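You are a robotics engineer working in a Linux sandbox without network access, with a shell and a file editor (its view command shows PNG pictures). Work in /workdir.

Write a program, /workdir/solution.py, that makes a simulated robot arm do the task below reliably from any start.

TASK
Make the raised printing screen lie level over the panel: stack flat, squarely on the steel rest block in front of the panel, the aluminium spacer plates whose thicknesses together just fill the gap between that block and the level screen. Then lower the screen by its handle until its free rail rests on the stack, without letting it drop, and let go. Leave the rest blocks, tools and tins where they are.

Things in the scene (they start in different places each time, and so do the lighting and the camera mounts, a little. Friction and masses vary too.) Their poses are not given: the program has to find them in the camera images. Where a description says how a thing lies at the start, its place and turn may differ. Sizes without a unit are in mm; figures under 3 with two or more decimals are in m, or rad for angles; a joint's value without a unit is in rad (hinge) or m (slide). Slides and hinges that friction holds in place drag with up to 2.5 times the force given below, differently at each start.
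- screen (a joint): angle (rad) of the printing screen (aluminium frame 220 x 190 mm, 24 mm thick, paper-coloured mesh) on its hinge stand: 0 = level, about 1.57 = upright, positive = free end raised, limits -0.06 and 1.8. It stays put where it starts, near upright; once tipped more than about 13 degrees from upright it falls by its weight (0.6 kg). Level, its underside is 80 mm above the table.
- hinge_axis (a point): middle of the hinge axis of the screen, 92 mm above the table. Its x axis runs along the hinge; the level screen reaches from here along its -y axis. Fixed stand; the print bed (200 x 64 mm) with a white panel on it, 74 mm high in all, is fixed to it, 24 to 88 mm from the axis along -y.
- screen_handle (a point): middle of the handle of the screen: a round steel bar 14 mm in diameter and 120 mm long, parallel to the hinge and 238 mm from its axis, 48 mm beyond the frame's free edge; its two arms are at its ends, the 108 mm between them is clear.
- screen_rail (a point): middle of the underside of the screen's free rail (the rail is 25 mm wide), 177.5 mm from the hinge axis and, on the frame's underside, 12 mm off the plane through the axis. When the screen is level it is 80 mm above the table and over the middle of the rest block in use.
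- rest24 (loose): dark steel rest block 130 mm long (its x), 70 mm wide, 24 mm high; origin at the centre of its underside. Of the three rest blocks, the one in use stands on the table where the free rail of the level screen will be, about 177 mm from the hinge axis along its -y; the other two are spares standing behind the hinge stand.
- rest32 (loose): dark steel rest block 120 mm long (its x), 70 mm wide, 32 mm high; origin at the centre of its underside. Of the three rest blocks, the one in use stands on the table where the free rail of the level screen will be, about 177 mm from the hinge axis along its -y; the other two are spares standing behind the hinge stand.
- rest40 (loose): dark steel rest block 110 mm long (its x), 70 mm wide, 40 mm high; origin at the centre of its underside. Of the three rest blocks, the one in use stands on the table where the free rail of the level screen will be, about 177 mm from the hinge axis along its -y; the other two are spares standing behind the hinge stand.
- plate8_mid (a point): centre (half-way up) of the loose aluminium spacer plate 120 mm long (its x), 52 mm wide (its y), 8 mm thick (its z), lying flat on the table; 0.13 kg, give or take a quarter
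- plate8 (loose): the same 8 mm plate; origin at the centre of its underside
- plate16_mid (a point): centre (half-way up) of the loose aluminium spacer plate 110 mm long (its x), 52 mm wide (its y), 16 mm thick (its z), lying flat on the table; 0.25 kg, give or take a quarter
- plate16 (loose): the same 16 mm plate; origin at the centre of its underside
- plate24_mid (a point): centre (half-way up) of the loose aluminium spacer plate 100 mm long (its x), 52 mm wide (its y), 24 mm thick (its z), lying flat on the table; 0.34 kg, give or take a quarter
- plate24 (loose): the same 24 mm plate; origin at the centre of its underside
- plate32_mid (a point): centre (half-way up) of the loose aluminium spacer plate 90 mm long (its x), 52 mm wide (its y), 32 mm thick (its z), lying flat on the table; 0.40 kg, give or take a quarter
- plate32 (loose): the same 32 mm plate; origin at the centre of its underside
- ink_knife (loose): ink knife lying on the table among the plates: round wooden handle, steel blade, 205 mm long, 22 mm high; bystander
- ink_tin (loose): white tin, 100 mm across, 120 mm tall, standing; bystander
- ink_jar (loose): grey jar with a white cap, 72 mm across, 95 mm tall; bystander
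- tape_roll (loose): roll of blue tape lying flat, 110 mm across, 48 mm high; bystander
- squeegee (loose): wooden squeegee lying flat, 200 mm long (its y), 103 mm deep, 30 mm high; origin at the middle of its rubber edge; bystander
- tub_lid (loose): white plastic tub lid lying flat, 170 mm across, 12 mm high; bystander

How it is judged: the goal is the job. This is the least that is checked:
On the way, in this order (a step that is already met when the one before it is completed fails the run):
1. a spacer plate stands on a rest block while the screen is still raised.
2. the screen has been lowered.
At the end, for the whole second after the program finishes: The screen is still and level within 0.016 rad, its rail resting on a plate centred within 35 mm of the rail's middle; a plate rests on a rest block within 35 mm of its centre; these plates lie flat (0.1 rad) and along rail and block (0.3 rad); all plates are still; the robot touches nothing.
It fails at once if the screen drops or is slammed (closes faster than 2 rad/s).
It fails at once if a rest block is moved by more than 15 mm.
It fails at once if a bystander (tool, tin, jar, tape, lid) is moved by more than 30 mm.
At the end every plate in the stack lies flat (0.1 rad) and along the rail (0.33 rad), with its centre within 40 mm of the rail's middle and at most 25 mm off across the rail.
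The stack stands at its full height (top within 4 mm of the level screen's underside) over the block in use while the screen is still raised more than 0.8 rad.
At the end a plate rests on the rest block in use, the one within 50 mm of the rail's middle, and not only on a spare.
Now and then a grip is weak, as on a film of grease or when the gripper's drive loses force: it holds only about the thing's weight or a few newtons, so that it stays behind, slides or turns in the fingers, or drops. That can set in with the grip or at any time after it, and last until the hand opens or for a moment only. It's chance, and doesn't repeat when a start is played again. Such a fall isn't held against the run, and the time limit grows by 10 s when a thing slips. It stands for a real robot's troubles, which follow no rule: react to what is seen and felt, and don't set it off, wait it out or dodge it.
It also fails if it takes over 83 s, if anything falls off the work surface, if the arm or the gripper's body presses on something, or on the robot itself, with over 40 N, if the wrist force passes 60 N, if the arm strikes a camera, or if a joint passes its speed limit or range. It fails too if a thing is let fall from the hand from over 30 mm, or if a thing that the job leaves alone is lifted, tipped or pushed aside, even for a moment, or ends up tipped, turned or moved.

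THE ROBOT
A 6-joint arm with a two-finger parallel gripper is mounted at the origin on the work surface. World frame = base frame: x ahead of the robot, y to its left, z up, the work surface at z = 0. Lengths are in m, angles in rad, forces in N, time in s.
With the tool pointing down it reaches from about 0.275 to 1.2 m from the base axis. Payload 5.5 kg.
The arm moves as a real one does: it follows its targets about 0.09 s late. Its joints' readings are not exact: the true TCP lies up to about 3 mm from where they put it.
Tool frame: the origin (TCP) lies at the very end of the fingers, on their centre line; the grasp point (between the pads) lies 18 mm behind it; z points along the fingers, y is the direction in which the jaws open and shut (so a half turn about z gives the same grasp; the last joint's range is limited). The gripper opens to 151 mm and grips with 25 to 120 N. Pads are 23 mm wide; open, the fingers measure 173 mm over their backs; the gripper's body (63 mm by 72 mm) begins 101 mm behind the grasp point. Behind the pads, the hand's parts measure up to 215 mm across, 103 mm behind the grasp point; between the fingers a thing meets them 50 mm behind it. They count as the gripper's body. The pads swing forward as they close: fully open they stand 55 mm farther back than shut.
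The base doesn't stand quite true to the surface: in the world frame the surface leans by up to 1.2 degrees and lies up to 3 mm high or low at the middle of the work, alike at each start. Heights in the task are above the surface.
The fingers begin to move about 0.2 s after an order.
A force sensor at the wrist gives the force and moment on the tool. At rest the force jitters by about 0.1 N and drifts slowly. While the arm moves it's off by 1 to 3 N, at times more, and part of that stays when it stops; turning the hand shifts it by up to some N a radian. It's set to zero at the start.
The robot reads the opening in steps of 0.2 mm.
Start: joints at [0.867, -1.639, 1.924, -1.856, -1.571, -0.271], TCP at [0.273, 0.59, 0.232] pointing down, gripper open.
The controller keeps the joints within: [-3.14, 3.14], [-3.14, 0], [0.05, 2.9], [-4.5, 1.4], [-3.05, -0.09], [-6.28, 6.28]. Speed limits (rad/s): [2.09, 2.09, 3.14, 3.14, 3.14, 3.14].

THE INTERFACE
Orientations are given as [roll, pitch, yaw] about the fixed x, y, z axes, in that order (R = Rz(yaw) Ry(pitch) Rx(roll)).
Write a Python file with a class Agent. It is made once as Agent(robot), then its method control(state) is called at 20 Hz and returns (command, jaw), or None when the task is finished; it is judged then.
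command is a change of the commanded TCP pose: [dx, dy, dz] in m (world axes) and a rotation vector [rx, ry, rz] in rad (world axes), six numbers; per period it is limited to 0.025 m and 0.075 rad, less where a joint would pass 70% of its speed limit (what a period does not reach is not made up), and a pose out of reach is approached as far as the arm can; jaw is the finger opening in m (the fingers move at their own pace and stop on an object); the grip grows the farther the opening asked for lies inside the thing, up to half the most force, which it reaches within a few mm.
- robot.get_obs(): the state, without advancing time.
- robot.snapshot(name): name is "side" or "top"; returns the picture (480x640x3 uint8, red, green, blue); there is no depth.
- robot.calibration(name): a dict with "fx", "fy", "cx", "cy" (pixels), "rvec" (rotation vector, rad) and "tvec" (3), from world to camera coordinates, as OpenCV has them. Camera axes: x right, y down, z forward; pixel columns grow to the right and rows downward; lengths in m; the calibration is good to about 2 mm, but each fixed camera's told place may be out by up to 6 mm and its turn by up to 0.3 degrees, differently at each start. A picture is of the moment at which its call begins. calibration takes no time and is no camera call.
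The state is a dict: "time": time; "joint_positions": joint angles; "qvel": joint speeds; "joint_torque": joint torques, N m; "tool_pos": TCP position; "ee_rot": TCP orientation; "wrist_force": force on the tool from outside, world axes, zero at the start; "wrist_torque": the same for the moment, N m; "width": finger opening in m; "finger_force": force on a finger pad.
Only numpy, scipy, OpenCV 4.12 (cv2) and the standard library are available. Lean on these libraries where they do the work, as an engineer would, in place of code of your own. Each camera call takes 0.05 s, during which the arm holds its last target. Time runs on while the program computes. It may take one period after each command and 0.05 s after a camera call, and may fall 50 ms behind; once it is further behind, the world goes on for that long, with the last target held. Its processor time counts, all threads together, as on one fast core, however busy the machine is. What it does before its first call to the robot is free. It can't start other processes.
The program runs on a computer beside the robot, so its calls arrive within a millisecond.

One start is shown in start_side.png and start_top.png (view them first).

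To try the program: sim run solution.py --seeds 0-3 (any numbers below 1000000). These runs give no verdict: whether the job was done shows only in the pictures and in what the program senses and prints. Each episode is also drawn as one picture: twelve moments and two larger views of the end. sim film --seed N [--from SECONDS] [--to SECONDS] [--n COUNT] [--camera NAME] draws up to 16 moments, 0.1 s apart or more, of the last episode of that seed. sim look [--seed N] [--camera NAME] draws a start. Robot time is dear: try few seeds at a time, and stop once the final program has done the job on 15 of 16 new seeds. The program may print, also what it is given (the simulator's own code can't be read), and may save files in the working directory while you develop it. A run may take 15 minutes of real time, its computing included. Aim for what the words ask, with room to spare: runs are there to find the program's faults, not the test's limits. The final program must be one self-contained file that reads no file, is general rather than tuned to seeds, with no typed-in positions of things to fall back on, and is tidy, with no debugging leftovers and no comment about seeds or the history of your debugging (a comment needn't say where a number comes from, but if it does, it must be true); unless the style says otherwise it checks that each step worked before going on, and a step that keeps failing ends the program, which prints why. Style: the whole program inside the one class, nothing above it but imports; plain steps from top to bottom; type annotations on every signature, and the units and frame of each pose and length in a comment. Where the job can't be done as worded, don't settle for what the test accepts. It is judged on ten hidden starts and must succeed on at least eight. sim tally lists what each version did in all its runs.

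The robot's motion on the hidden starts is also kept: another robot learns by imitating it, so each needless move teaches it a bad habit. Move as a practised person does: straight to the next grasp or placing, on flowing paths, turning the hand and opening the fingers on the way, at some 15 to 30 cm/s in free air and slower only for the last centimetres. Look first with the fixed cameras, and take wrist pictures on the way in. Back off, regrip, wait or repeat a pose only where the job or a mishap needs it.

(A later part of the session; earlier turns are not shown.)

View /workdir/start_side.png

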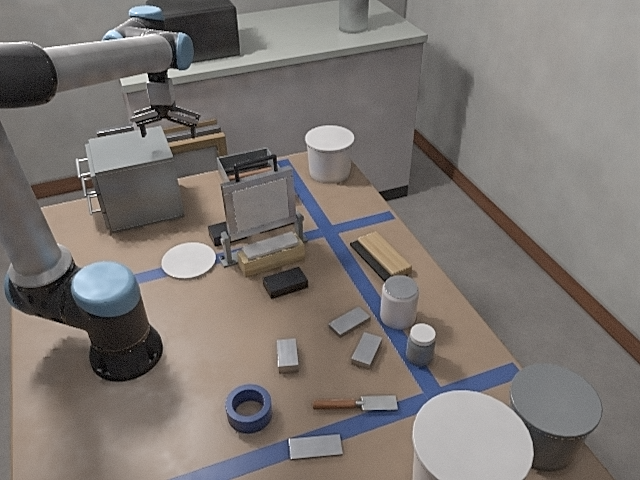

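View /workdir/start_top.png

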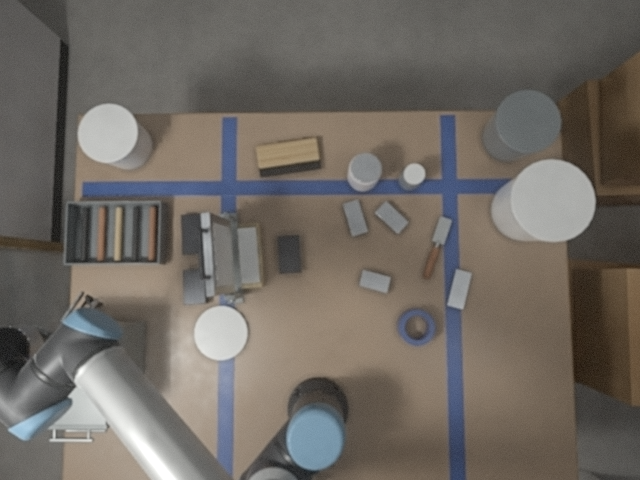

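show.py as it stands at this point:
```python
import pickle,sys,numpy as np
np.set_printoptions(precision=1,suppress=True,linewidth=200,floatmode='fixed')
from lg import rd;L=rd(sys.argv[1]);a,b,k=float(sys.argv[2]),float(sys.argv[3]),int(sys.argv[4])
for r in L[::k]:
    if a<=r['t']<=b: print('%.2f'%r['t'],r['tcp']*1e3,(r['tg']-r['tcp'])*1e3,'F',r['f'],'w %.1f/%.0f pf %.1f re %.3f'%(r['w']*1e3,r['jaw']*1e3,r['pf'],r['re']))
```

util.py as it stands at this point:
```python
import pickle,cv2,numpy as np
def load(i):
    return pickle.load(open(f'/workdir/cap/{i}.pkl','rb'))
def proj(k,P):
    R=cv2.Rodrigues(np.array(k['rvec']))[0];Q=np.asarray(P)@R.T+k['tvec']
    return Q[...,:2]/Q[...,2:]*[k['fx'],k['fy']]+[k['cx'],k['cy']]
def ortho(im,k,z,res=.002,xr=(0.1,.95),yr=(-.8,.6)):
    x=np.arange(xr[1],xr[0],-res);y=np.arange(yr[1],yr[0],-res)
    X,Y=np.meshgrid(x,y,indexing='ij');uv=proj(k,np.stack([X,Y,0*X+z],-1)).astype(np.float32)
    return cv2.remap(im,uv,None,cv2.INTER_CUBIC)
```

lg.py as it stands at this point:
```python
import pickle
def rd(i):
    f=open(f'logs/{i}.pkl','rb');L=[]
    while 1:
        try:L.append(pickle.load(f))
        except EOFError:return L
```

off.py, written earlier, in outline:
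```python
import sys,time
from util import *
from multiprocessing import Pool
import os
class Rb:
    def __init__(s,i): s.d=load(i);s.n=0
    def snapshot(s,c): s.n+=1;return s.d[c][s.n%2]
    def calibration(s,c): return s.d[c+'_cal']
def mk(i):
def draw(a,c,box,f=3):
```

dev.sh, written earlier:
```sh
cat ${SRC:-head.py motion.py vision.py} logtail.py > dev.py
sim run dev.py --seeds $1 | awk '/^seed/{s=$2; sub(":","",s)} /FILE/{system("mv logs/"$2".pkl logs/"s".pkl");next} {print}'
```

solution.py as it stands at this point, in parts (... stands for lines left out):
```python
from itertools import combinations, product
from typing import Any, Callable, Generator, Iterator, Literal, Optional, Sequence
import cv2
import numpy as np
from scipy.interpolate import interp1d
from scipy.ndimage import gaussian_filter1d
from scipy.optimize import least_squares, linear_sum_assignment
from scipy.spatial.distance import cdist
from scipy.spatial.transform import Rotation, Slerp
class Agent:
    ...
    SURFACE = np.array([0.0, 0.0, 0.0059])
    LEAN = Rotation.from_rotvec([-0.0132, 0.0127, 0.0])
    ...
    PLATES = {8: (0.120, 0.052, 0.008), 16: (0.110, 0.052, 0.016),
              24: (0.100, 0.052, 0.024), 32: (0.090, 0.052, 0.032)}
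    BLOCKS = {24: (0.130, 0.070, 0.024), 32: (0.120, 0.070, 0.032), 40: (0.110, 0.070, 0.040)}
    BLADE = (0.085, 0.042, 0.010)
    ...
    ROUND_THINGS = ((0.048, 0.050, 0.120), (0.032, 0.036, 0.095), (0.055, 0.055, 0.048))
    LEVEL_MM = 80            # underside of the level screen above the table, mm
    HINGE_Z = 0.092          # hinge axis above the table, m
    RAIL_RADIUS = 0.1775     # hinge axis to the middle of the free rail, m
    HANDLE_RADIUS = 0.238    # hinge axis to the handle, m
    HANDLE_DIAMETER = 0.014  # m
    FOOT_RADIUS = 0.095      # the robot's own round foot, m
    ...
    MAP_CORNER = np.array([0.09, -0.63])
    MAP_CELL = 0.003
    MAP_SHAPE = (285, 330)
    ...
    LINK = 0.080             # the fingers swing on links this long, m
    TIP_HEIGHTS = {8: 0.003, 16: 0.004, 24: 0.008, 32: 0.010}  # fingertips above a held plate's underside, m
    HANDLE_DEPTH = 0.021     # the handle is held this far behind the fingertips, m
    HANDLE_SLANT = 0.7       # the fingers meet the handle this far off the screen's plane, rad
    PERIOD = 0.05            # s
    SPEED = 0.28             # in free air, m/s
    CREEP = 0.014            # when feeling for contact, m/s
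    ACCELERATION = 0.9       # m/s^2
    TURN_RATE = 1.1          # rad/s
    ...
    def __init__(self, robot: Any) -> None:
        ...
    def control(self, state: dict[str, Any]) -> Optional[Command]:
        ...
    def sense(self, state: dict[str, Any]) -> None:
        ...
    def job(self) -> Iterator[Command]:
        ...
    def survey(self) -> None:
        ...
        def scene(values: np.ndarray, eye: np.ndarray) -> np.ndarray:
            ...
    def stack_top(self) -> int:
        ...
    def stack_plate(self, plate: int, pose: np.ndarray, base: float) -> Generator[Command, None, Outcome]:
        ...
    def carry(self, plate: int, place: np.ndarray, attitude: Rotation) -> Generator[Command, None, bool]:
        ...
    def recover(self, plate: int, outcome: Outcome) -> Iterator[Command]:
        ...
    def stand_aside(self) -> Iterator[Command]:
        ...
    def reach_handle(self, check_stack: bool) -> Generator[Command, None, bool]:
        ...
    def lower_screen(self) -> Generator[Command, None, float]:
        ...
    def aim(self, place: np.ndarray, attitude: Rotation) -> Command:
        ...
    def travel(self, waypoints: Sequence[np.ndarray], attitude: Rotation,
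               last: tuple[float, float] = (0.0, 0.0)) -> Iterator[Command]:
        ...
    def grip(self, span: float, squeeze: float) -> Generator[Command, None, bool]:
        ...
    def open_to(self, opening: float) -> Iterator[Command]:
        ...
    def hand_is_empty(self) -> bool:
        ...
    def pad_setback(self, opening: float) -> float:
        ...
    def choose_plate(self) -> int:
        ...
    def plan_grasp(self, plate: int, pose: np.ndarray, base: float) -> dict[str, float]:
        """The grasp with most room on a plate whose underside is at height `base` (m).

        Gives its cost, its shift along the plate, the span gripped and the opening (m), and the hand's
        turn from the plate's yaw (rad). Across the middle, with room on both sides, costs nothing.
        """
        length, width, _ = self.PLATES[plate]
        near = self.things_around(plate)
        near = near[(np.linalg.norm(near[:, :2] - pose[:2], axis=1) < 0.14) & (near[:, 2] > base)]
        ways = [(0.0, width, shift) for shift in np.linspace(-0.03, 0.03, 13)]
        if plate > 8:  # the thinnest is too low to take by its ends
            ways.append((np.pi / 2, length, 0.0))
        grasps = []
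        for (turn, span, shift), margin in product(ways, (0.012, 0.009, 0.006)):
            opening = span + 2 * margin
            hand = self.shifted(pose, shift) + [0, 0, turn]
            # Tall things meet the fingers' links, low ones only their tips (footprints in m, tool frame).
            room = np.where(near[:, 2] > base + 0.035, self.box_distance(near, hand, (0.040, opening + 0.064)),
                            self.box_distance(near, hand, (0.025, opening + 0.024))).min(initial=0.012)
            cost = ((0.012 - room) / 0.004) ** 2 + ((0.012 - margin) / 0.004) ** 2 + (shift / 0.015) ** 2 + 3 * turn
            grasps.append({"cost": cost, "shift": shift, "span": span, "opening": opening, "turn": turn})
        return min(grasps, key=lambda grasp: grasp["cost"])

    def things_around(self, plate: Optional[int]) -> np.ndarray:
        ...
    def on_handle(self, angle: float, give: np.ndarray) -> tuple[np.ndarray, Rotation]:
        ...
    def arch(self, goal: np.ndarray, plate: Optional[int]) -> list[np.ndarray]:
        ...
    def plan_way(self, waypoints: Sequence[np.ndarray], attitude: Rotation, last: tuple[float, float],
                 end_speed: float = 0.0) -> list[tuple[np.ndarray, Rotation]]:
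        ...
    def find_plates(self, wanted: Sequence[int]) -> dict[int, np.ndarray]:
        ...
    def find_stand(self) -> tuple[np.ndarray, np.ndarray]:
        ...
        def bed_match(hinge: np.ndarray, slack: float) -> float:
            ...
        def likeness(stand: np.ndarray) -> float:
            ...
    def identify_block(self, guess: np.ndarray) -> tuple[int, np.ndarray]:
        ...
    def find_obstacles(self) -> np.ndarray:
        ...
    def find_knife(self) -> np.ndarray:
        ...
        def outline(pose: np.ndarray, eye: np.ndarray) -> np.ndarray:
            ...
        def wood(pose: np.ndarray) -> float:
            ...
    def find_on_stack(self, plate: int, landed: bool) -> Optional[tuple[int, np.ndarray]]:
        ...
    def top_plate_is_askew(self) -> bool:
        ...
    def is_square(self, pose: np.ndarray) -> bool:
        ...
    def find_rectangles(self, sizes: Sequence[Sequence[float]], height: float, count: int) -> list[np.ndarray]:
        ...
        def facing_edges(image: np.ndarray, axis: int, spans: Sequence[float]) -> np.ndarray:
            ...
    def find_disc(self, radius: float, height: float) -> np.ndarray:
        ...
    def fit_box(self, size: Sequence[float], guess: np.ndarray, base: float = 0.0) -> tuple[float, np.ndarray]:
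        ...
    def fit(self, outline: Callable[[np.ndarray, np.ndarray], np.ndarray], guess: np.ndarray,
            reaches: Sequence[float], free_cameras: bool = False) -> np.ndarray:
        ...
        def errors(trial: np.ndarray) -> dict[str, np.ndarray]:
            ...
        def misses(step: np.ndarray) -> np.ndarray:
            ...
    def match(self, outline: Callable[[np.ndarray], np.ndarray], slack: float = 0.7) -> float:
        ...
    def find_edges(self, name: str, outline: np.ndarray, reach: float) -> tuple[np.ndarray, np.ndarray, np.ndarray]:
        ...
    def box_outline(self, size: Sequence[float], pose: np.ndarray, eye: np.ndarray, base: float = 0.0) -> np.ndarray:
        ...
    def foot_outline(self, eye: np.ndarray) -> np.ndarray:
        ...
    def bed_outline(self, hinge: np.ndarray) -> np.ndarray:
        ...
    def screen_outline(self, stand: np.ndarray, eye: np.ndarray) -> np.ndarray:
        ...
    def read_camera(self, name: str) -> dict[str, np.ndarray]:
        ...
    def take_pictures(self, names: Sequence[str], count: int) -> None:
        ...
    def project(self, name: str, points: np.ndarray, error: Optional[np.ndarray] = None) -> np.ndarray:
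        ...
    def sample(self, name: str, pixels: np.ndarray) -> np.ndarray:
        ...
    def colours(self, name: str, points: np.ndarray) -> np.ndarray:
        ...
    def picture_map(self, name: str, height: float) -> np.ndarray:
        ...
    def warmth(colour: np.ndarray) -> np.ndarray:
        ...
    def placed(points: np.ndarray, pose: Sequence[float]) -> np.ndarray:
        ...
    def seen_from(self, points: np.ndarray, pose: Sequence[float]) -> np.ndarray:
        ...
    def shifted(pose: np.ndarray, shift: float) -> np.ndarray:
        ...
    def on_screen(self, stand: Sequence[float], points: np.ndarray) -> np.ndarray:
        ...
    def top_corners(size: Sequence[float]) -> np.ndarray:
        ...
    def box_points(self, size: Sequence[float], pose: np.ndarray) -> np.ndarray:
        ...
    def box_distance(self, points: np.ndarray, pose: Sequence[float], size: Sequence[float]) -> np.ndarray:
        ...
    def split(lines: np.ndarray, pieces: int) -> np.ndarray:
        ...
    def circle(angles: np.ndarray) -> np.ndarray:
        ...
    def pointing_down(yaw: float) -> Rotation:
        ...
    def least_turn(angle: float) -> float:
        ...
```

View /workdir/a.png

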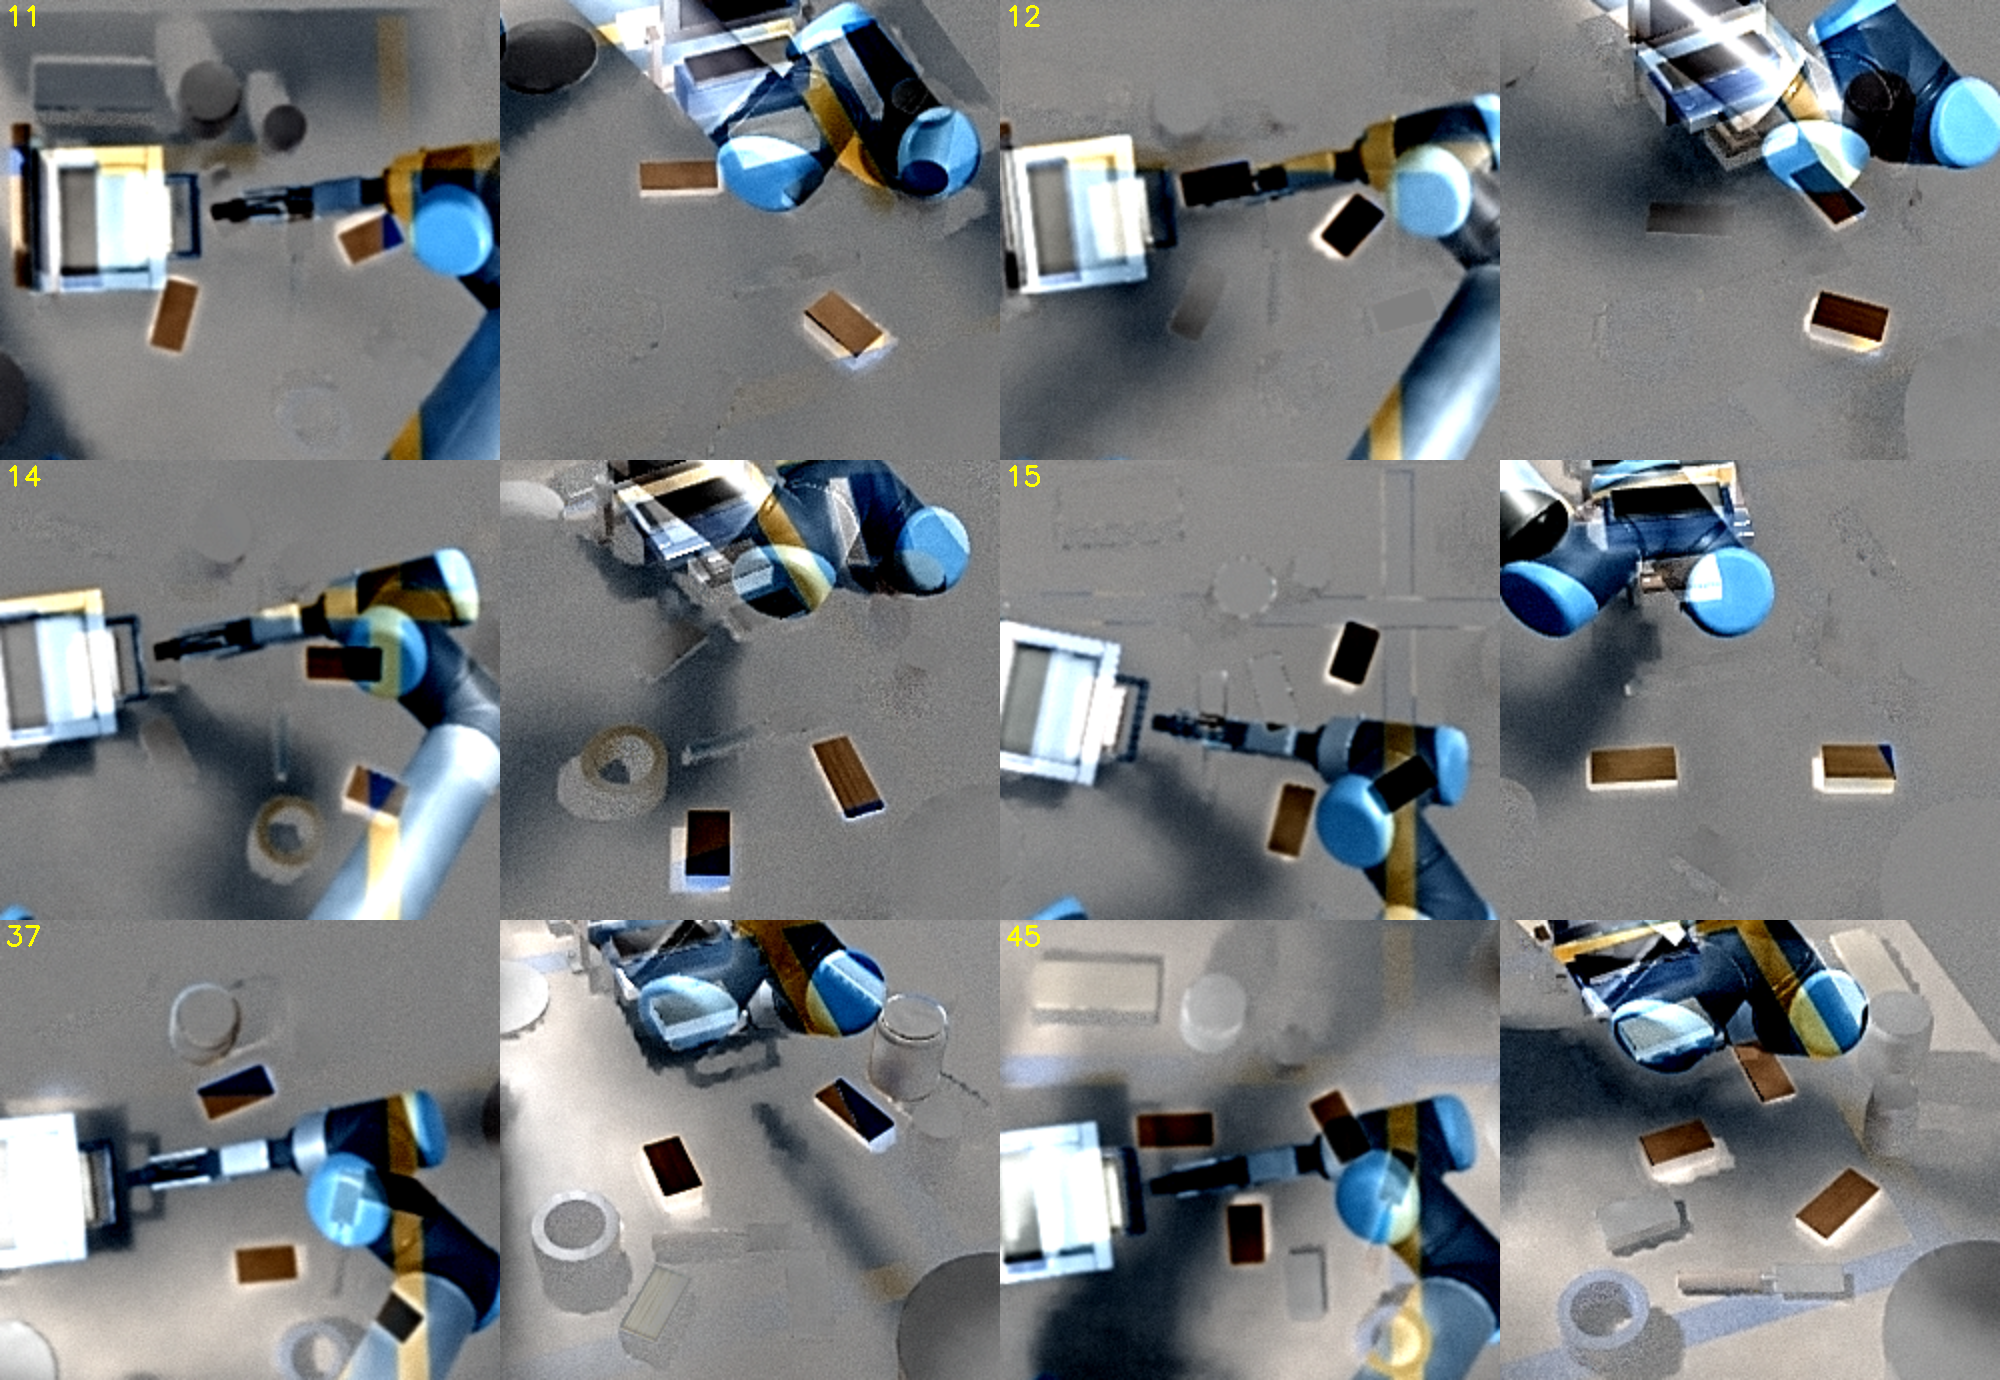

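```bash
cd /workdir; SRC=solution.py bash dev.sh 37 | grep -v drawn; sim tally | tail -1; python3 show.py 37 11.3 14.6 1 | awk 'NR%2'
```

```text
seed 37: ran (26.66 s, 1.36 s of it while the program computed)
  peaks (forces smoothed over 0.04 s; joint_speed as a share of its limit): {'wrist_N': 17.49, 'joint_speed': 0.52}
  printed:
    The 32 mm plate slipped out.
    Done: plates [32, 16] on block 32, handle at rest -0.8 mm from level.
1 run
version 17, solution.py as it stands: 16 runs, on seeds 7000-7015; peak wrist force 22 N, highest fall 0 mm, largest shift of a thing to be left alone 0 mm
11.31 [519.1 101.3  37.6] [-0.1  0.0  0.0] F [2.2 2.2 0.3] w 56.9/68 pf 0.0 re 0.000
11.41 [519.0 101.3  37.6] [-0.0  0.0  4.4] F [ 2.0  1.8 -0.3] w 67.8/70 pf 0.0 re 0.000
11.51 [518.7 101.4  40.4] [ 0.3 -0.0 14.9] F [ 1.9  1.7 -1.4] w 68.0/70 pf 0.0 re 0.001
11.61 [518.5 101.4  51.1] [ 0.5 -0.1 26.4] F [ 1.4  1.6 -1.3] w 69.9/70 pf 0.0 re 0.001
11.71 [518.6 101.4  70.9] [ 0.4 -0.1 34.4] F [ 1.7  2.1 -0.8] w 69.9/70 pf 0.0 re 0.003
11.81 [519.0 101.3  97.5] [ 1.9 -3.2 33.8] F [1.8 2.3 0.7] w 69.9/70 pf 0.0 re 0.053
11.91 [520.6  99.1 124.3] [ 5.6 -9.9 24.7] F [2.5 4.1 0.4] w 69.9/70 pf 0.0 re 0.084
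12.01 [525.1  91.7 144.7] [  9.5 -17.0  15.5] F [2.4 2.9 1.8] w 69.9/70 pf 0.0 re 0.086
12.11 [532.7  78.8 157.7] [ 14.6 -25.6   7.3] F [1.4 4.0 2.6] w 69.9/70 pf 0.0 re 0.104
12.21 [544.2  59.4 164.2] [ 17.3 -30.2   0.8] F [1.9 1.9 1.3] w 69.9/70 pf 0.0 re 0.117
12.31 [557.9  35.8 165.2] [ 17.6 -30.6  -0.2] F [1.5 1.6 0.1] w 69.9/70 pf 0.0 re 0.118
12.41 [571.9  11.9 165.1] [ 17.8 -30.6  -0.1] F [1.5 2.4 0.7] w 69.9/70 pf 0.0 re 0.118
12.51 [586.0 -12.2 165.0] [ 17.8 -30.5  -0.0] F [ 3.3  2.8 -0.4] w 69.9/70 pf 0.0 re 0.118
12.61 [600.1 -36.1 165.0] [ 17.8 -30.5  -0.0] F [3.2 2.5 0.4] w 69.9/70 pf 0.0 re 0.118
12.71 [614.2 -60.1 165.1] [ 17.8 -30.5  -0.1] F [ 3.0  3.4 -2.3] w 69.9/70 pf 0.0 re 0.118
12.81 [628.3 -84.1 165.0] [ 17.8 -30.5  -0.0] F [ 2.4  1.2 -1.3] w 69.9/70 pf 0.0 re 0.118
12.91 [ 642.4 -108.1  165.0] [ 17.8 -30.5  -0.2] F [ 3.4  2.0 -1.9] w 69.9/70 pf 0.0 re 0.118
13.01 [ 656.5 -132.1  164.9] [ 16.2 -27.8  -5.1] F [ 3.8  1.8 -0.2] w 69.9/70 pf 0.0 re 0.110
13.11 [ 669.9 -154.5  161.7] [ 11.3 -19.6 -13.3] F [4.9 0.4 0.0] w 69.9/70 pf 0.0 re 0.090
13.21 [ 679.4 -170.7  152.0] [  6.8 -12.1 -21.6] F [ 5.9 -1.1  1.0] w 69.9/70 pf 0.0 re 0.087
13.31 [ 685.4 -180.9  135.7] [  2.6  -4.9 -31.5] F [5.9 0.1 1.0] w 69.9/70 pf 0.0 re 0.070
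13.41 [ 688.2 -185.5  111.9] [ -0.2  -0.3 -35.4] F [ 6.9 -0.5  0.2] w 69.9/70 pf 0.0 re 0.015
13.51 [ 688.3 -186.0   84.0] [ -0.3   0.2 -34.8] F [ 5.9  2.3 -0.6] w 69.9/70 pf 0.0 re 0.001
13.61 [ 688.1 -185.9   56.5] [ -0.1   0.1 -27.5] F [ 4.6 -0.2 -1.4] w 69.9/70 pf 0.0 re 0.000
13.71 [ 687.7 -186.0   34.1] [  0.3   0.2 -16.6] F [ 8.1  1.3 -0.6] w 69.9/70 pf 0.0 re 0.001
13.81 [ 687.7 -185.7   20.0] [  0.3  -0.1 -11.5] F [ 4.3  0.8 -1.0] w 69.9/70 pf 0.0 re 0.001
13.91 [ 687.8 -185.7   10.7] [ 0.2 -0.1 -9.9] F [ 4.1  0.9 -0.5] w 69.9/70 pf 0.0 re 0.001
14.01 [ 687.9 -185.7    2.6] [ 0.1 -0.1 -3.0] F [ 4.7  0.3 -1.5] w 69.9/48 pf 0.0 re 0.000
14.11 [ 687.7 -185.7   -0.5] [ 0.3 -0.1  0.1] F [ 4.7  0.6 -0.6] w 69.9/48 pf 0.0 re 0.001
14.21 [ 688.0 -185.8   -0.5] [ 0.0 -0.0  0.1] F [5.0 0.5 0.2] w 69.9/48 pf 0.0 re 0.000
14.31 [ 688.0 -185.8   -0.4] [ 0.0 -0.0  0.1] F [ 5.0  0.6 -0.2] w 55.7/48 pf 0.0 re 0.000
14.41 [ 688.5 -186.0    0.2] [-0.5  0.2  0.6] F [3.3 1.8 8.7] w 49.6/48 pf 57.0 re 0.001
14.51 [ 688.2 -185.8    0.7] [-0.2 -0.0  9.1] F [ 5.2  0.5 -3.7] w 49.6/48 pf 56.9 re 0.000
```

```bash
cd /workdir; sim tally | tail -3; python3 show.py 37 13.5 13.9 1; python3 - <<'E'
from util import *
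from lg import rd
import off,solution
off.A=solution.Agent
e=rd(37)[-1]['shots'][-1];s=load(37);r=[]
for c,sl in(('top',np.s_[120:230,300:450]),('side',np.s_[240:350,370:500])):
    r.append(np.hstack([cv2.resize(x[:,:,::-1].astype(np.uint8),None,fx=5,fy=5,interpolation=cv2.INTER_CUBIC) for x in (np.mean(s[c],0)[sl],np.clip(128+2*(e[c][sl]-np.mean(s[c],0)[sl]),0,255))]))
cv2.imwrite('a.png',np.vstack([r[0],np.pad(r[1],((0,0),(0,200),(0,0)))]))
a=off.mk(37);p=a.plates[16];print(p,a.plan_grasp(16,p,0))
for t,R,h in a.ROUND_THINGS[:2]: print(a.seen_from(np.append(a.find_disc(t,h),0),p)*1e3)
E
```

View /workdir/a.png

```text
version 15, dev.py: 3 runs, on seeds 2,5,7; peak wrist force 19 N, highest fall 32 mm, largest shift of a thing to be left alone 1 mm
version 16, dev.py: 1 runs, on seeds 4; peak wrist force 17 N, highest fall 0 mm, largest shift of a thing to be left alone 0 mm
version 17, solution.py as it stands: 16 runs, on seeds 7000-7015; peak wrist force 22 N, highest fall 0 mm, largest shift of a thing to be left alone 0 mm
13.51 [ 688.3 -186.0   84.0] [ -0.3   0.2 -34.8] F [ 5.9  2.3 -0.6] w 69.9/70 pf 0.0 re 0.001
13.56 [ 688.2 -186.0   70.1] [ -0.2   0.2 -32.1] F [ 5.2  0.8 -0.3] w 69.9/70 pf 0.0 re 0.000
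13.61 [ 688.1 -185.9   56.5] [ -0.1   0.1 -27.5] F [ 4.6 -0.2 -1.4] w 69.9/70 pf 0.0 re 0.000
13.66 [ 687.9 -185.8   44.2] [  0.1  -0.0 -21.9] F [ 5.2 -0.8 -2.3] w 69.9/70 pf 0.0 re 0.001
13.71 [ 687.7 -186.0   34.1] [  0.3   0.2 -16.6] F [ 8.1  1.3 -0.6] w 69.9/70 pf 0.0 re 0.001
13.76 [ 687.8 -185.8   26.1] [  0.3  -0.0 -13.1] F [ 4.2  1.2 -1.5] w 69.9/70 pf 0.0 re 0.001
13.81 [ 687.7 -185.7   20.0] [  0.3  -0.1 -11.5] F [ 4.3  0.8 -1.0] w 69.9/70 pf 0.0 re 0.001
13.86 [ 687.7 -185.7   15.1] [  0.3  -0.1 -11.0] F [ 4.6  0.5 -0.5] w 69.9/70 pf 0.0 re 0.001
[ 0.68 -0.16  1.95] {'cost': np.float64(15.194114393342296), 'shift': np.float64(-0.03), 'span': 0.052, 'opening': 0.06999999999999999, 'turn': 0.0}
[  14.73 -106.7     0.  ]
[-126.66  -15.45    0.  ]
```

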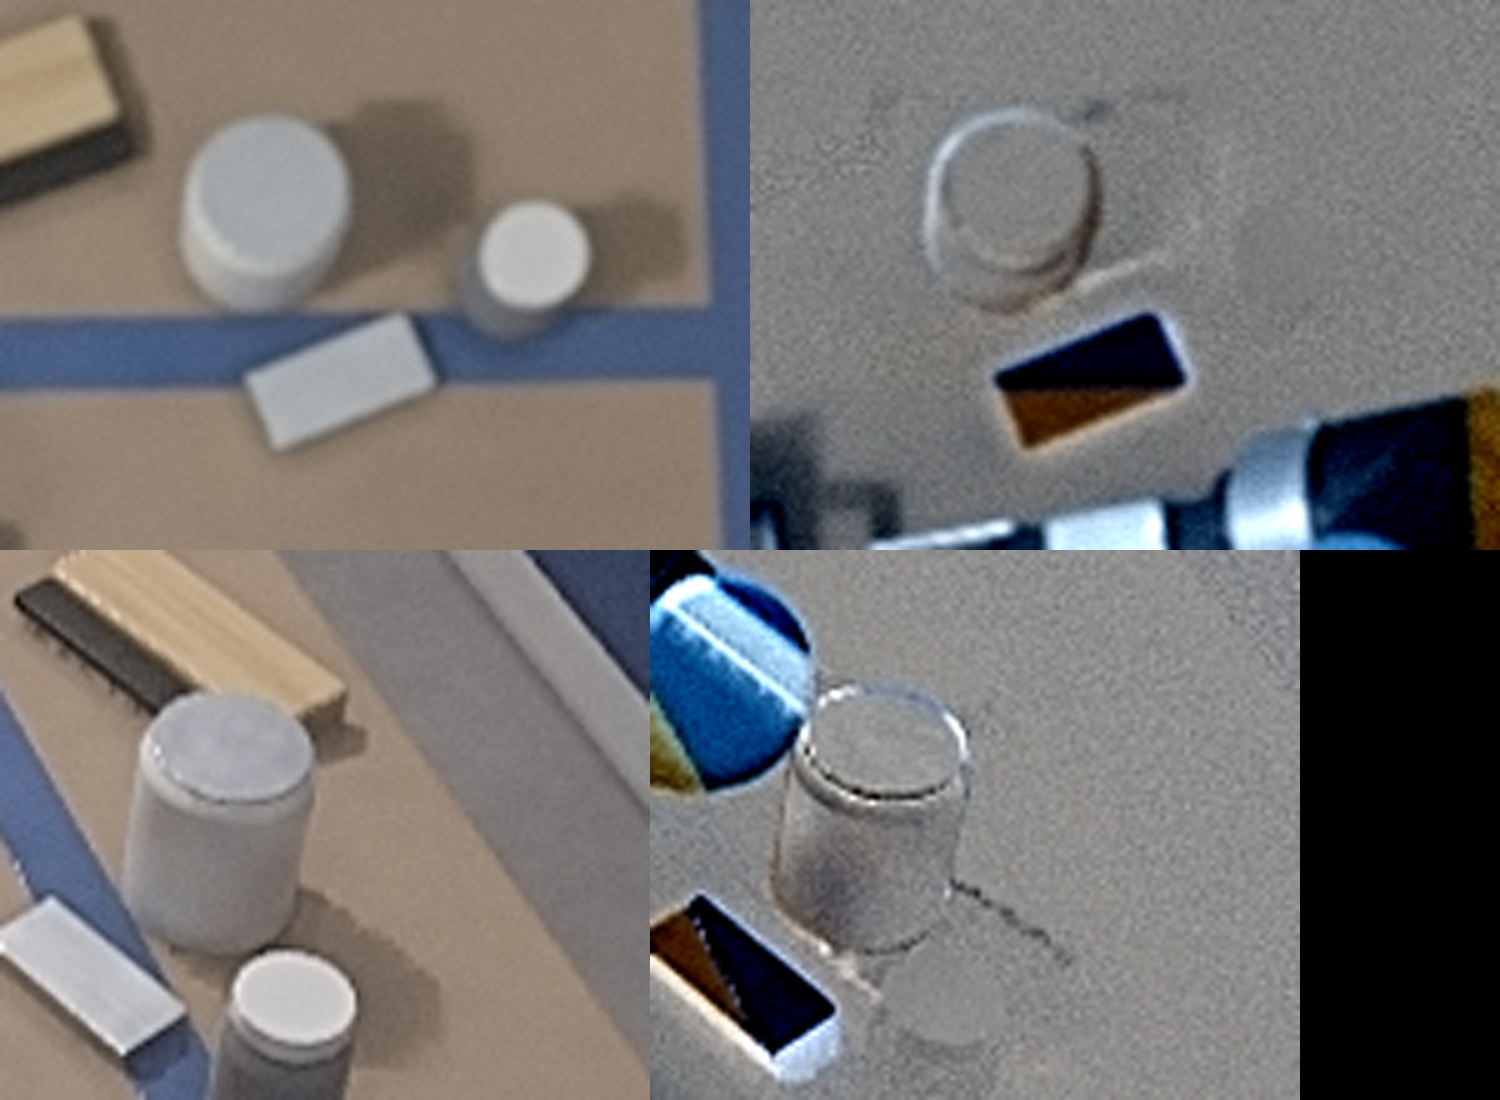

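```bash
cd /workdir; export OMP_NUM_THREADS=1; cp solution.py v2.py; python3 - <<'E'
s=open('solution.py').read()
def R(a,b):
    global s
    assert s.count(a)==1,(s.count(a),a)
    s=s.replace(a,b)
R("(0.040, opening + 0.064)","(0.040, opening + 0.076)")
R("for shift in np.linspace(-0.03, 0.03, 13)]","for shift in np.linspace(-0.04, 0.04, 17) if abs(shift) < length / 2 - 0.014]")
R("axis=1) < 0.14)","axis=1) < 0.15)")
open('solution.py','w').write(s)
E
awk 'length>120' solution.py; cat > off4.py <<'E'
import off
from off import *
import solution,v2
def f(i):
    off.A=solution.Agent;a=mk(i);out=[]
    for C in(v2.Agent,solution.Agent):
        b=C.__new__(C);b.__dict__=dict(a.__dict__,stack=[],plates=dict(a.plates));o=[]
        while b.stack_top()<80:
            k=b.choose_plate();g=b.plan_grasp(k,b.plates.pop(k),0);b.stack.append(k);o.append((k,round(g['shift']*1e3),round(g['opening']*1e3),round(float(g['cost']))))
        out.append(o)
    if out[0]!=out[1]:print(i,*out,flush=True)
Pool(4).map(f,range(48))
E
python3 off4.py; (cat solution.py logtail.py) > dev37.py; sim run dev37.py --seeds 37 | grep -v drawn; sim tally | tail -2
```

```text
12 [(32, 0, 76, 0), (16, -25, 70, 4)] [(32, 0, 76, 0), (16, 0, 134, 5)]
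18 [(16, -15, 70, 2), (32, 0, 114, 5)] [(16, -25, 70, 4), (32, 0, 114, 5)]
25 [(32, 0, 76, 0), (16, 0, 76, 0)] [(32, 10, 76, 0), (16, 0, 76, 0)]
31 [(24, 0, 70, 2), (16, 0, 76, 0)] [(32, 0, 76, 0), (8, 0, 76, 0)]
28 [(24, 0, 76, 0), (16, -15, 76, 1)] [(32, 0, 76, 0), (8, 0, 76, 0)]
37 [(32, 0, 76, 0), (16, -30, 70, 15)] [(32, 0, 76, 0), (16, -40, 64, 17)]
40 [(32, -15, 70, 2), (16, 0, 76, 0)] [(32, -20, 70, 3), (16, 0, 76, 0)]
seed 37: ran (25.03 s, 1.38 s of it while the program computed)
  peaks (forces smoothed over 0.04 s; joint_speed as a share of its limit): {'wrist_N': 17.41, 'joint_speed': 0.52}
  printed:
    FILE t4724791
    Done: plates [32, 16] on block 32, handle at rest -0.8 mm from level.
1 run
version 18, dev37.py: 1 runs, on seeds 37; peak wrist force 17 N, highest fall 0 mm, largest shift of a thing to be left alone 0 mm
The program as it stands hasn't run.
```

```bash
cd /workdir; sim run solution.py --seeds 9000-9015 | tee final.txt | grep -v drawn; sim tally | tail -4; grep drawn final.txt | head -2
```

```text
seed 9000: ran (22.7 s, 1.5 s of it while the program computed)
  peaks (forces smoothed over 0.04 s; joint_speed as a share of its limit): {'wrist_N': 18.52, 'joint_speed': 0.42}
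  printed:
    Done: plates [32, 24] on block 24, handle at rest -1.1 mm from level.
seed 9001: ran (23.58 s, 1.48 s of it while the program computed)
  peaks (forces smoothed over 0.04 s; joint_speed as a share of its limit): {'wrist_N': 13.44, 'joint_speed': 0.43}
  printed:
    Done: plates [24, 16] on block 40, handle at rest -1.1 mm from level.
seed 9002: ran (25.49 s, 1.54 s of it while the program computed)
  peaks (forces smoothed over 0.04 s; joint_speed as a share of its limit): {'wrist_N': 14.31, 'joint_speed': 0.45}
  printed:
    Done: plates [32, 24] on block 24, handle at rest -0.5 mm from level.
seed 9003: ran (24.66 s, 1.56 s of it while the program computed)
  peaks (forces smoothed over 0.04 s; joint_speed as a share of its limit): {'wrist_N': 18.71, 'joint_speed': 0.49}
  printed:
    Done: plates [24, 16] on block 40, handle at rest -1.2 mm from level.
seed 9004: ran (25.46 s, 1.46 s of it while the program computed)
  peaks (forces smoothed over 0.04 s; joint_speed as a share of its limit): {'wrist_N': 16.66, 'joint_speed': 0.41}
  printed:
    Done: plates [32, 24] on block 24, handle at rest -1.3 mm from level.
seed 9005: ran (24.72 s, 1.47 s of it while the program computed)
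  peaks (forces smoothed over 0.04 s; joint_speed as a share of its limit): {'wrist_N': 15.33, 'joint_speed': 0.44}
  printed:
    Done: plates [24, 16] on block 40, handle at rest -1.6 mm from level.
seed 9006: ran (24.3 s, 1.4 s of it while the program computed)
  peaks (forces smoothed over 0.04 s; joint_speed as a share of its limit): {'wrist_N': 22.44, 'joint_speed': 0.48}
  printed:
    Done: plates [32, 24] on block 24, handle at rest -0.7 mm from level.
seed 9007: ran (26.89 s, 1.54 s of it while the program computed)
  peaks (forces smoothed over 0.04 s; joint_speed as a share of its limit): {'wrist_N': 14.04, 'joint_speed': 0.41}
  printed:
    Done: plates [32, 24] on block 24, handle at rest -1.5 mm from level.
seed 9008: ran (25.9 s, 1.5 s of it while the program computed)
  peaks (forces smoothed over 0.04 s; joint_speed as a share of its limit): {'wrist_N': 16.2, 'joint_speed': 0.42}
  printed:
    Done: plates [32, 24] on block 24, handle at rest -1.0 mm from level.
seed 9009: ran (25.47 s, 1.52 s of it while the program computed)
  peaks (forces smoothed over 0.04 s; joint_speed as a share of its limit): {'wrist_N': 21.65, 'joint_speed': 0.53}
  printed:
    Done: plates [32, 16] on block 32, handle at rest -1.3 mm from level.
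seed 9010: ran (24.05 s, 1.5 s of it while the program computed)
  peaks (forces smoothed over 0.04 s; joint_speed as a share of its limit): {'wrist_N': 17.23, 'joint_speed': 0.39}
  printed:
    Done: plates [32, 16] on block 32, handle at rest -1.5 mm from level.
seed 9011: ran (25.03 s, 1.38 s of it while the program computed)
  peaks (forces smoothed over 0.04 s; joint_speed as a share of its limit): {'wrist_N': 12.43, 'joint_speed': 0.45}
  printed:
    Done: plates [32, 24] on block 24, handle at rest -0.8 mm from level.
seed 9012: ran (22.92 s, 1.43 s of it while the program computed)
  peaks (forces smoothed over 0.04 s; joint_speed as a share of its limit): {'wrist_N': 18.89, 'joint_speed': 0.4}
  printed:
    Done: plates [32, 24] on block 24, handle at rest -1.5 mm from level.
seed 9013: ran (26.26 s, 1.46 s of it while the program computed)
  peaks (forces smoothed over 0.04 s; joint_speed as a share of its limit): {'wrist_N': 16.62, 'joint_speed': 0.4}
  printed:
    Done: plates [32, 16] on block 32, handle at rest -1.1 mm from level.
seed 9014: ran (23.46 s, 1.41 s of it while the program computed)
  peaks (forces smoothed over 0.04 s; joint_speed as a share of its limit): {'wrist_N': 19.14, 'joint_speed': 0.39}
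  printed:
    Done: plates [32, 16] on block 32, handle at rest -1.3 mm from level.
seed 9015: ran (23.71 s, 1.56 s of it while the program computed)
  peaks (forces smoothed over 0.04 s; joint_speed as a share of its limit): {'wrist_N': 21.86, 'joint_speed': 0.5}
  printed:
    Done: plates [24, 16] on block 40, handle at rest -0.7 mm from level.
16 run
version 16, dev.py: 1 runs, on seeds 4; peak wrist force 17 N, highest fall 0 mm, largest shift of a thing to be left alone 0 mm
version 17, solution.py: 16 runs, on seeds 7000-7015; peak wrist force 22 N, highest fall 0 mm, largest shift of a thing to be left alone 0 mm
version 18, dev37.py: 1 runs, on seeds 37; peak wrist force 17 N, highest fall 0 mm, largest shift of a thing to be left alone 0 mm
version 19, solution.py as it stands: 16 runs, on seeds 9000-9015; peak wrist force 22 N, highest fall 0 mm, largest shift of a thing to be left alone 0 mm
seed 9000 drawn, picture: /workdir/pics/film_153_9000.png
seed 9001 drawn, picture: /workdir/pics/film_153_9001.png
```

```bash
cd /workdir; python3 - <<'E'
import cv2,re,numpy as np
ps=re.findall(r'picture: (\S+)',open('final.txt').read())
t=[]
for p in ps:
    im=cv2.imread(p)
    a=im[800:1000,170:470]
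    b=cv2.resize(im[450:675,0:300][80:200,90:210],(200,200),interpolation=cv2.INTER_CUBIC)
    c=np.hstack([a,b]).copy(); cv2.putText(c,p[-8:-4],(3,15),0,.5,(0,0,255),2); t.append(c)
cv2.imwrite('a.png',np.vstack([np.hstack(t[i:i+4]) for i in range(0,16,4)]))
E
sim run solution.py --seeds 12,18 2>&1; sim tally | tail -1
```

View /workdir/a.png

```text
seed 12: ran (24.64 s, 1.49 s of it while the program computed)
  peaks (forces smoothed over 0.04 s; joint_speed as a share of its limit): {'wrist_N': 16.81, 'joint_speed': 0.57}
  printed:
    Done: plates [32, 16] on block 32, handle at rest -1.3 mm from level.
seed 18: ran (26.17 s, 1.48 s of it while the program computed)
  peaks (forces smoothed over 0.04 s; joint_speed as a share of its limit): {'wrist_N': 16.89, 'joint_speed': 0.4}
  printed:
    Done: plates [32, 16] on block 32, handle at rest -1.6 mm from level.
seed 12 drawn, picture: /workdir/pics/film_155_12.png
seed 18 drawn, picture: /workdir/pics/film_155_18.png
2 run
version 19, solution.py as it stands: 18 runs, on seeds 12,18,9000-9015; peak wrist force 22 N, highest fall 0 mm, largest shift of a thing to be left alone 0 mm
```

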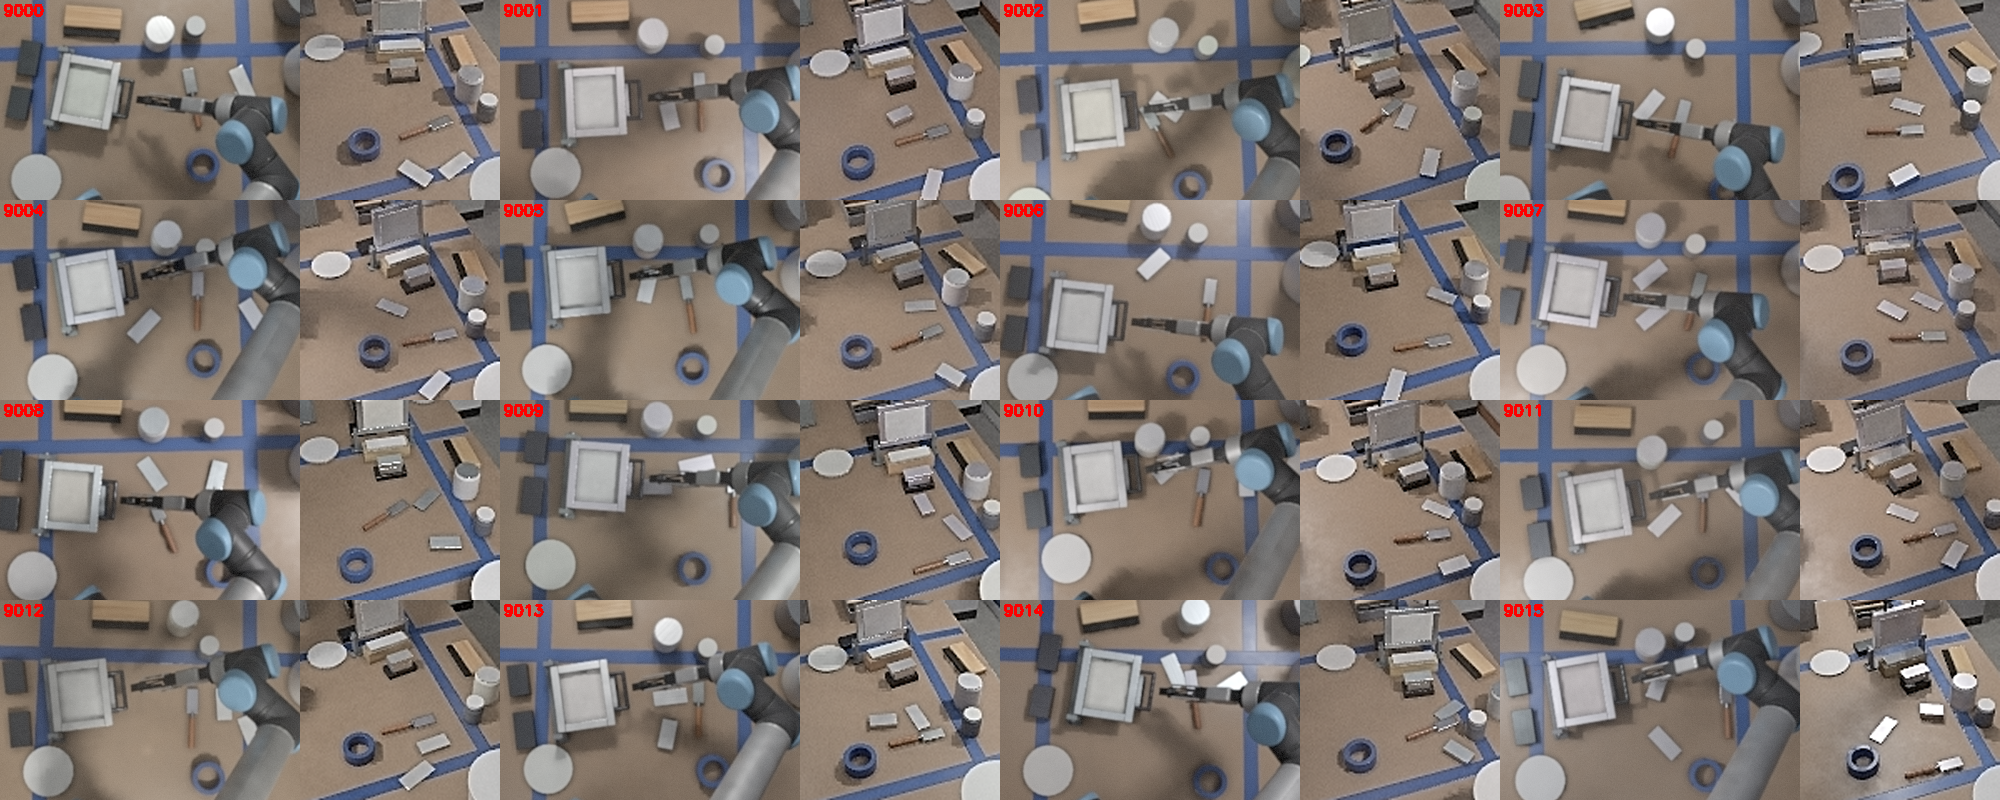

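View /workdir/pics/film_155_12.png

View /workdir/pics/film_155_18.png

```bash
cd /workdir; grep -nEi 'seed|debug|open\(|imwrite|TODO' solution.py; head -20 solution.py; wc -l solution.py
```

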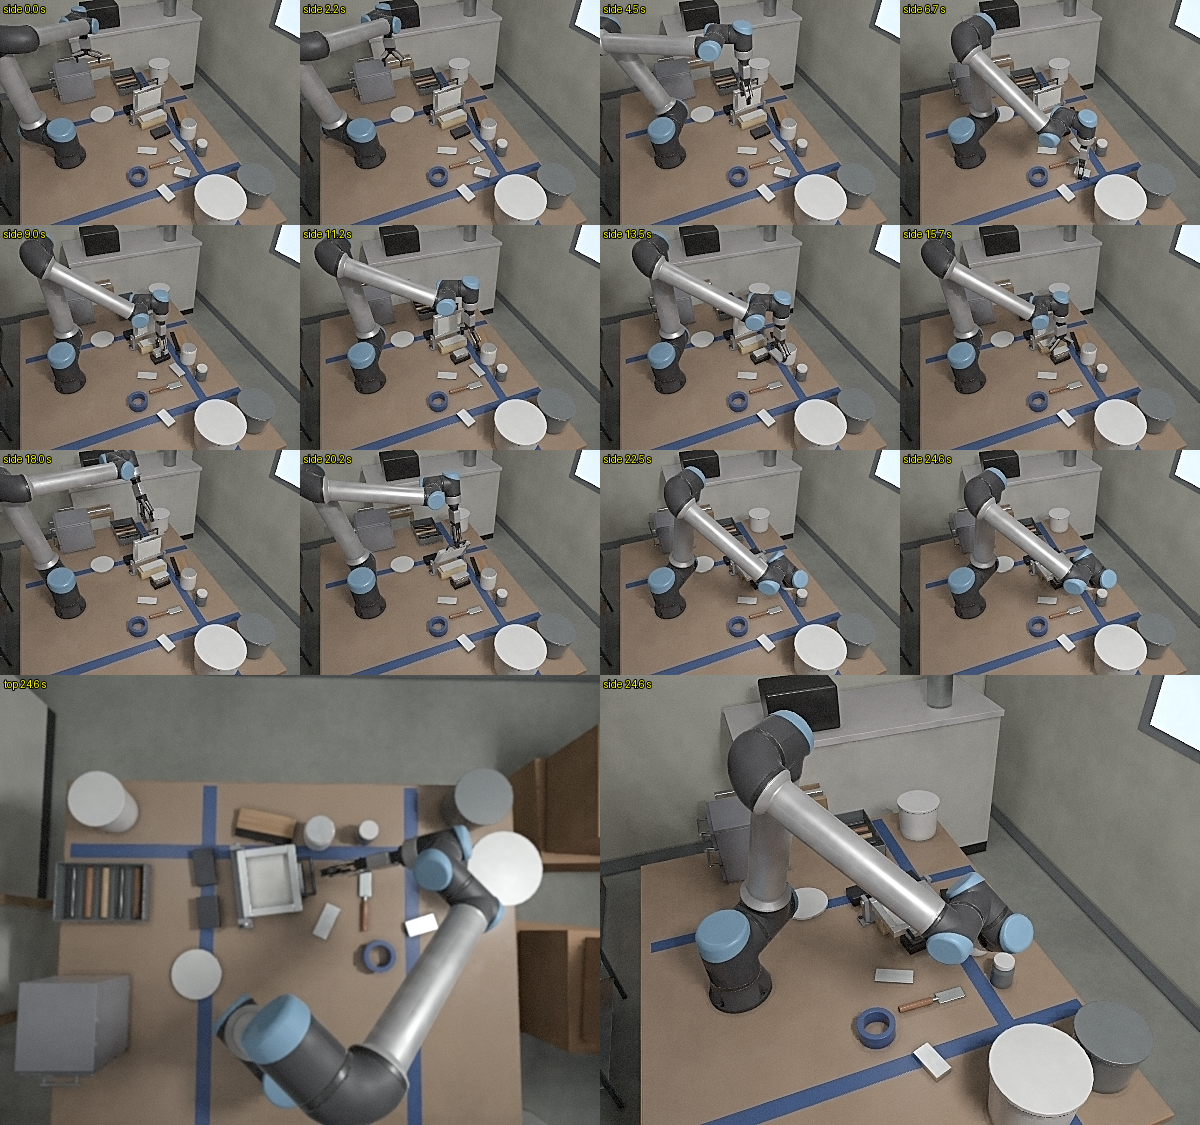

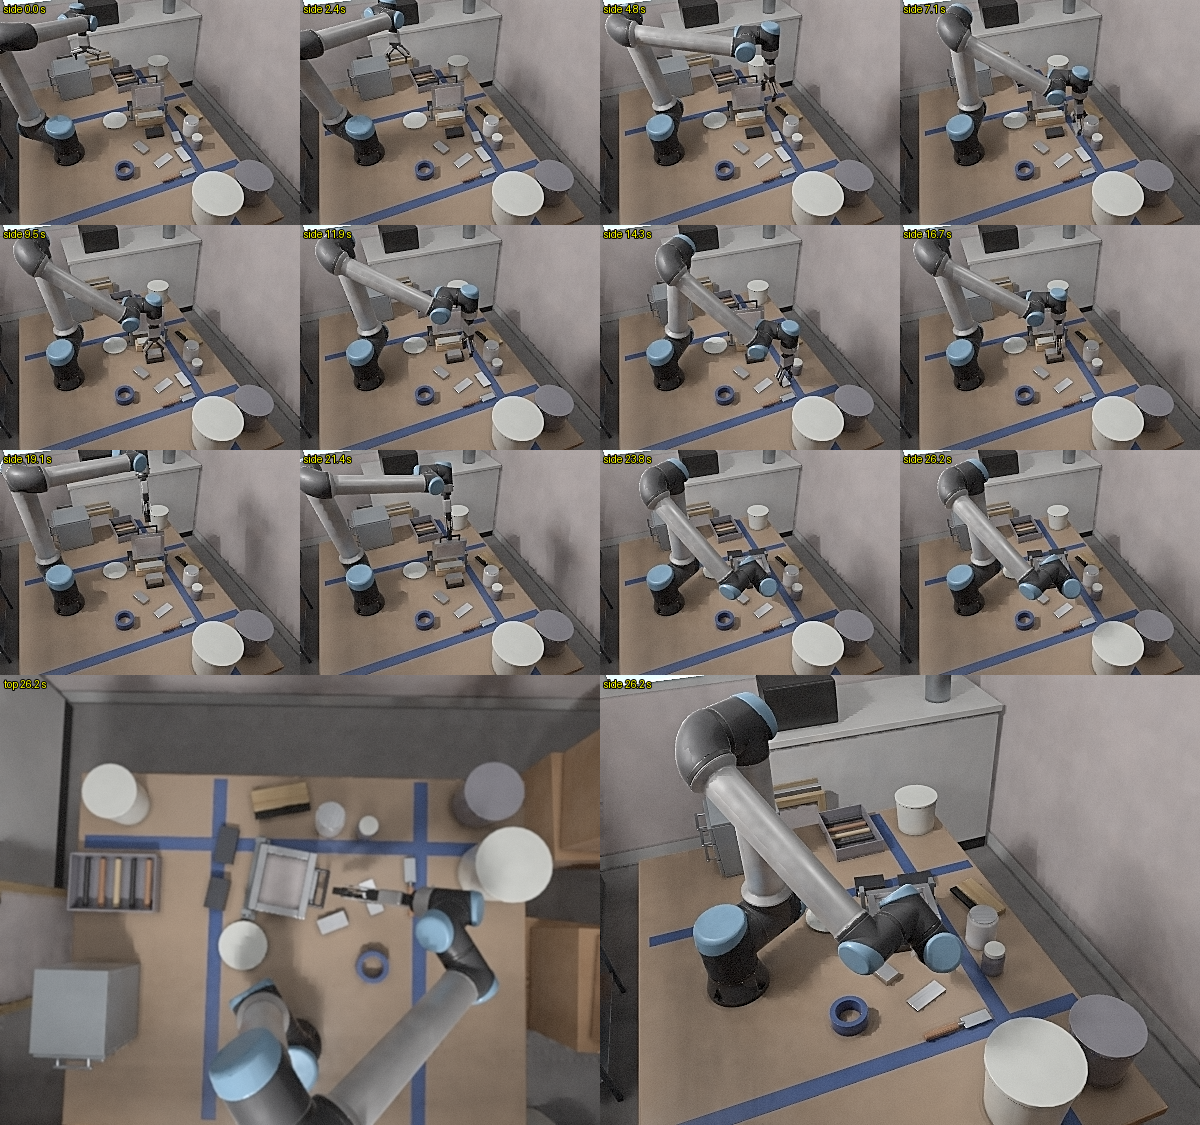

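```text
from itertools import combinations, product
from typing import Any, Callable, Generator, Iterator, Literal, Optional, Sequence

import cv2
import numpy as np
from scipy.interpolate import interp1d
from scipy.ndimage import gaussian_filter1d
from scipy.optimize import least_squares, linear_sum_assignment
from scipy.spatial.distance import cdist
from scipy.spatial.transform import Rotation, Slerp


class Agent:
    """Stacks spacer plates on the rest block, then lowers the printing screen onto them.

    Lengths are in m, angles in rad, forces in N. Unless a comment says otherwise, every place, pose and
    attitude is in the table frame: the world frame tipped and raised so that the work surface is z = 0.
    A "pose" is (x, y, yaw) of a thing lying flat. The "stand" is (x, y, yaw) of the hinge axis' middle,
    followed by the screen's angle. Plates and blocks are named by their thickness in mm.
    """
795 solution.py
```

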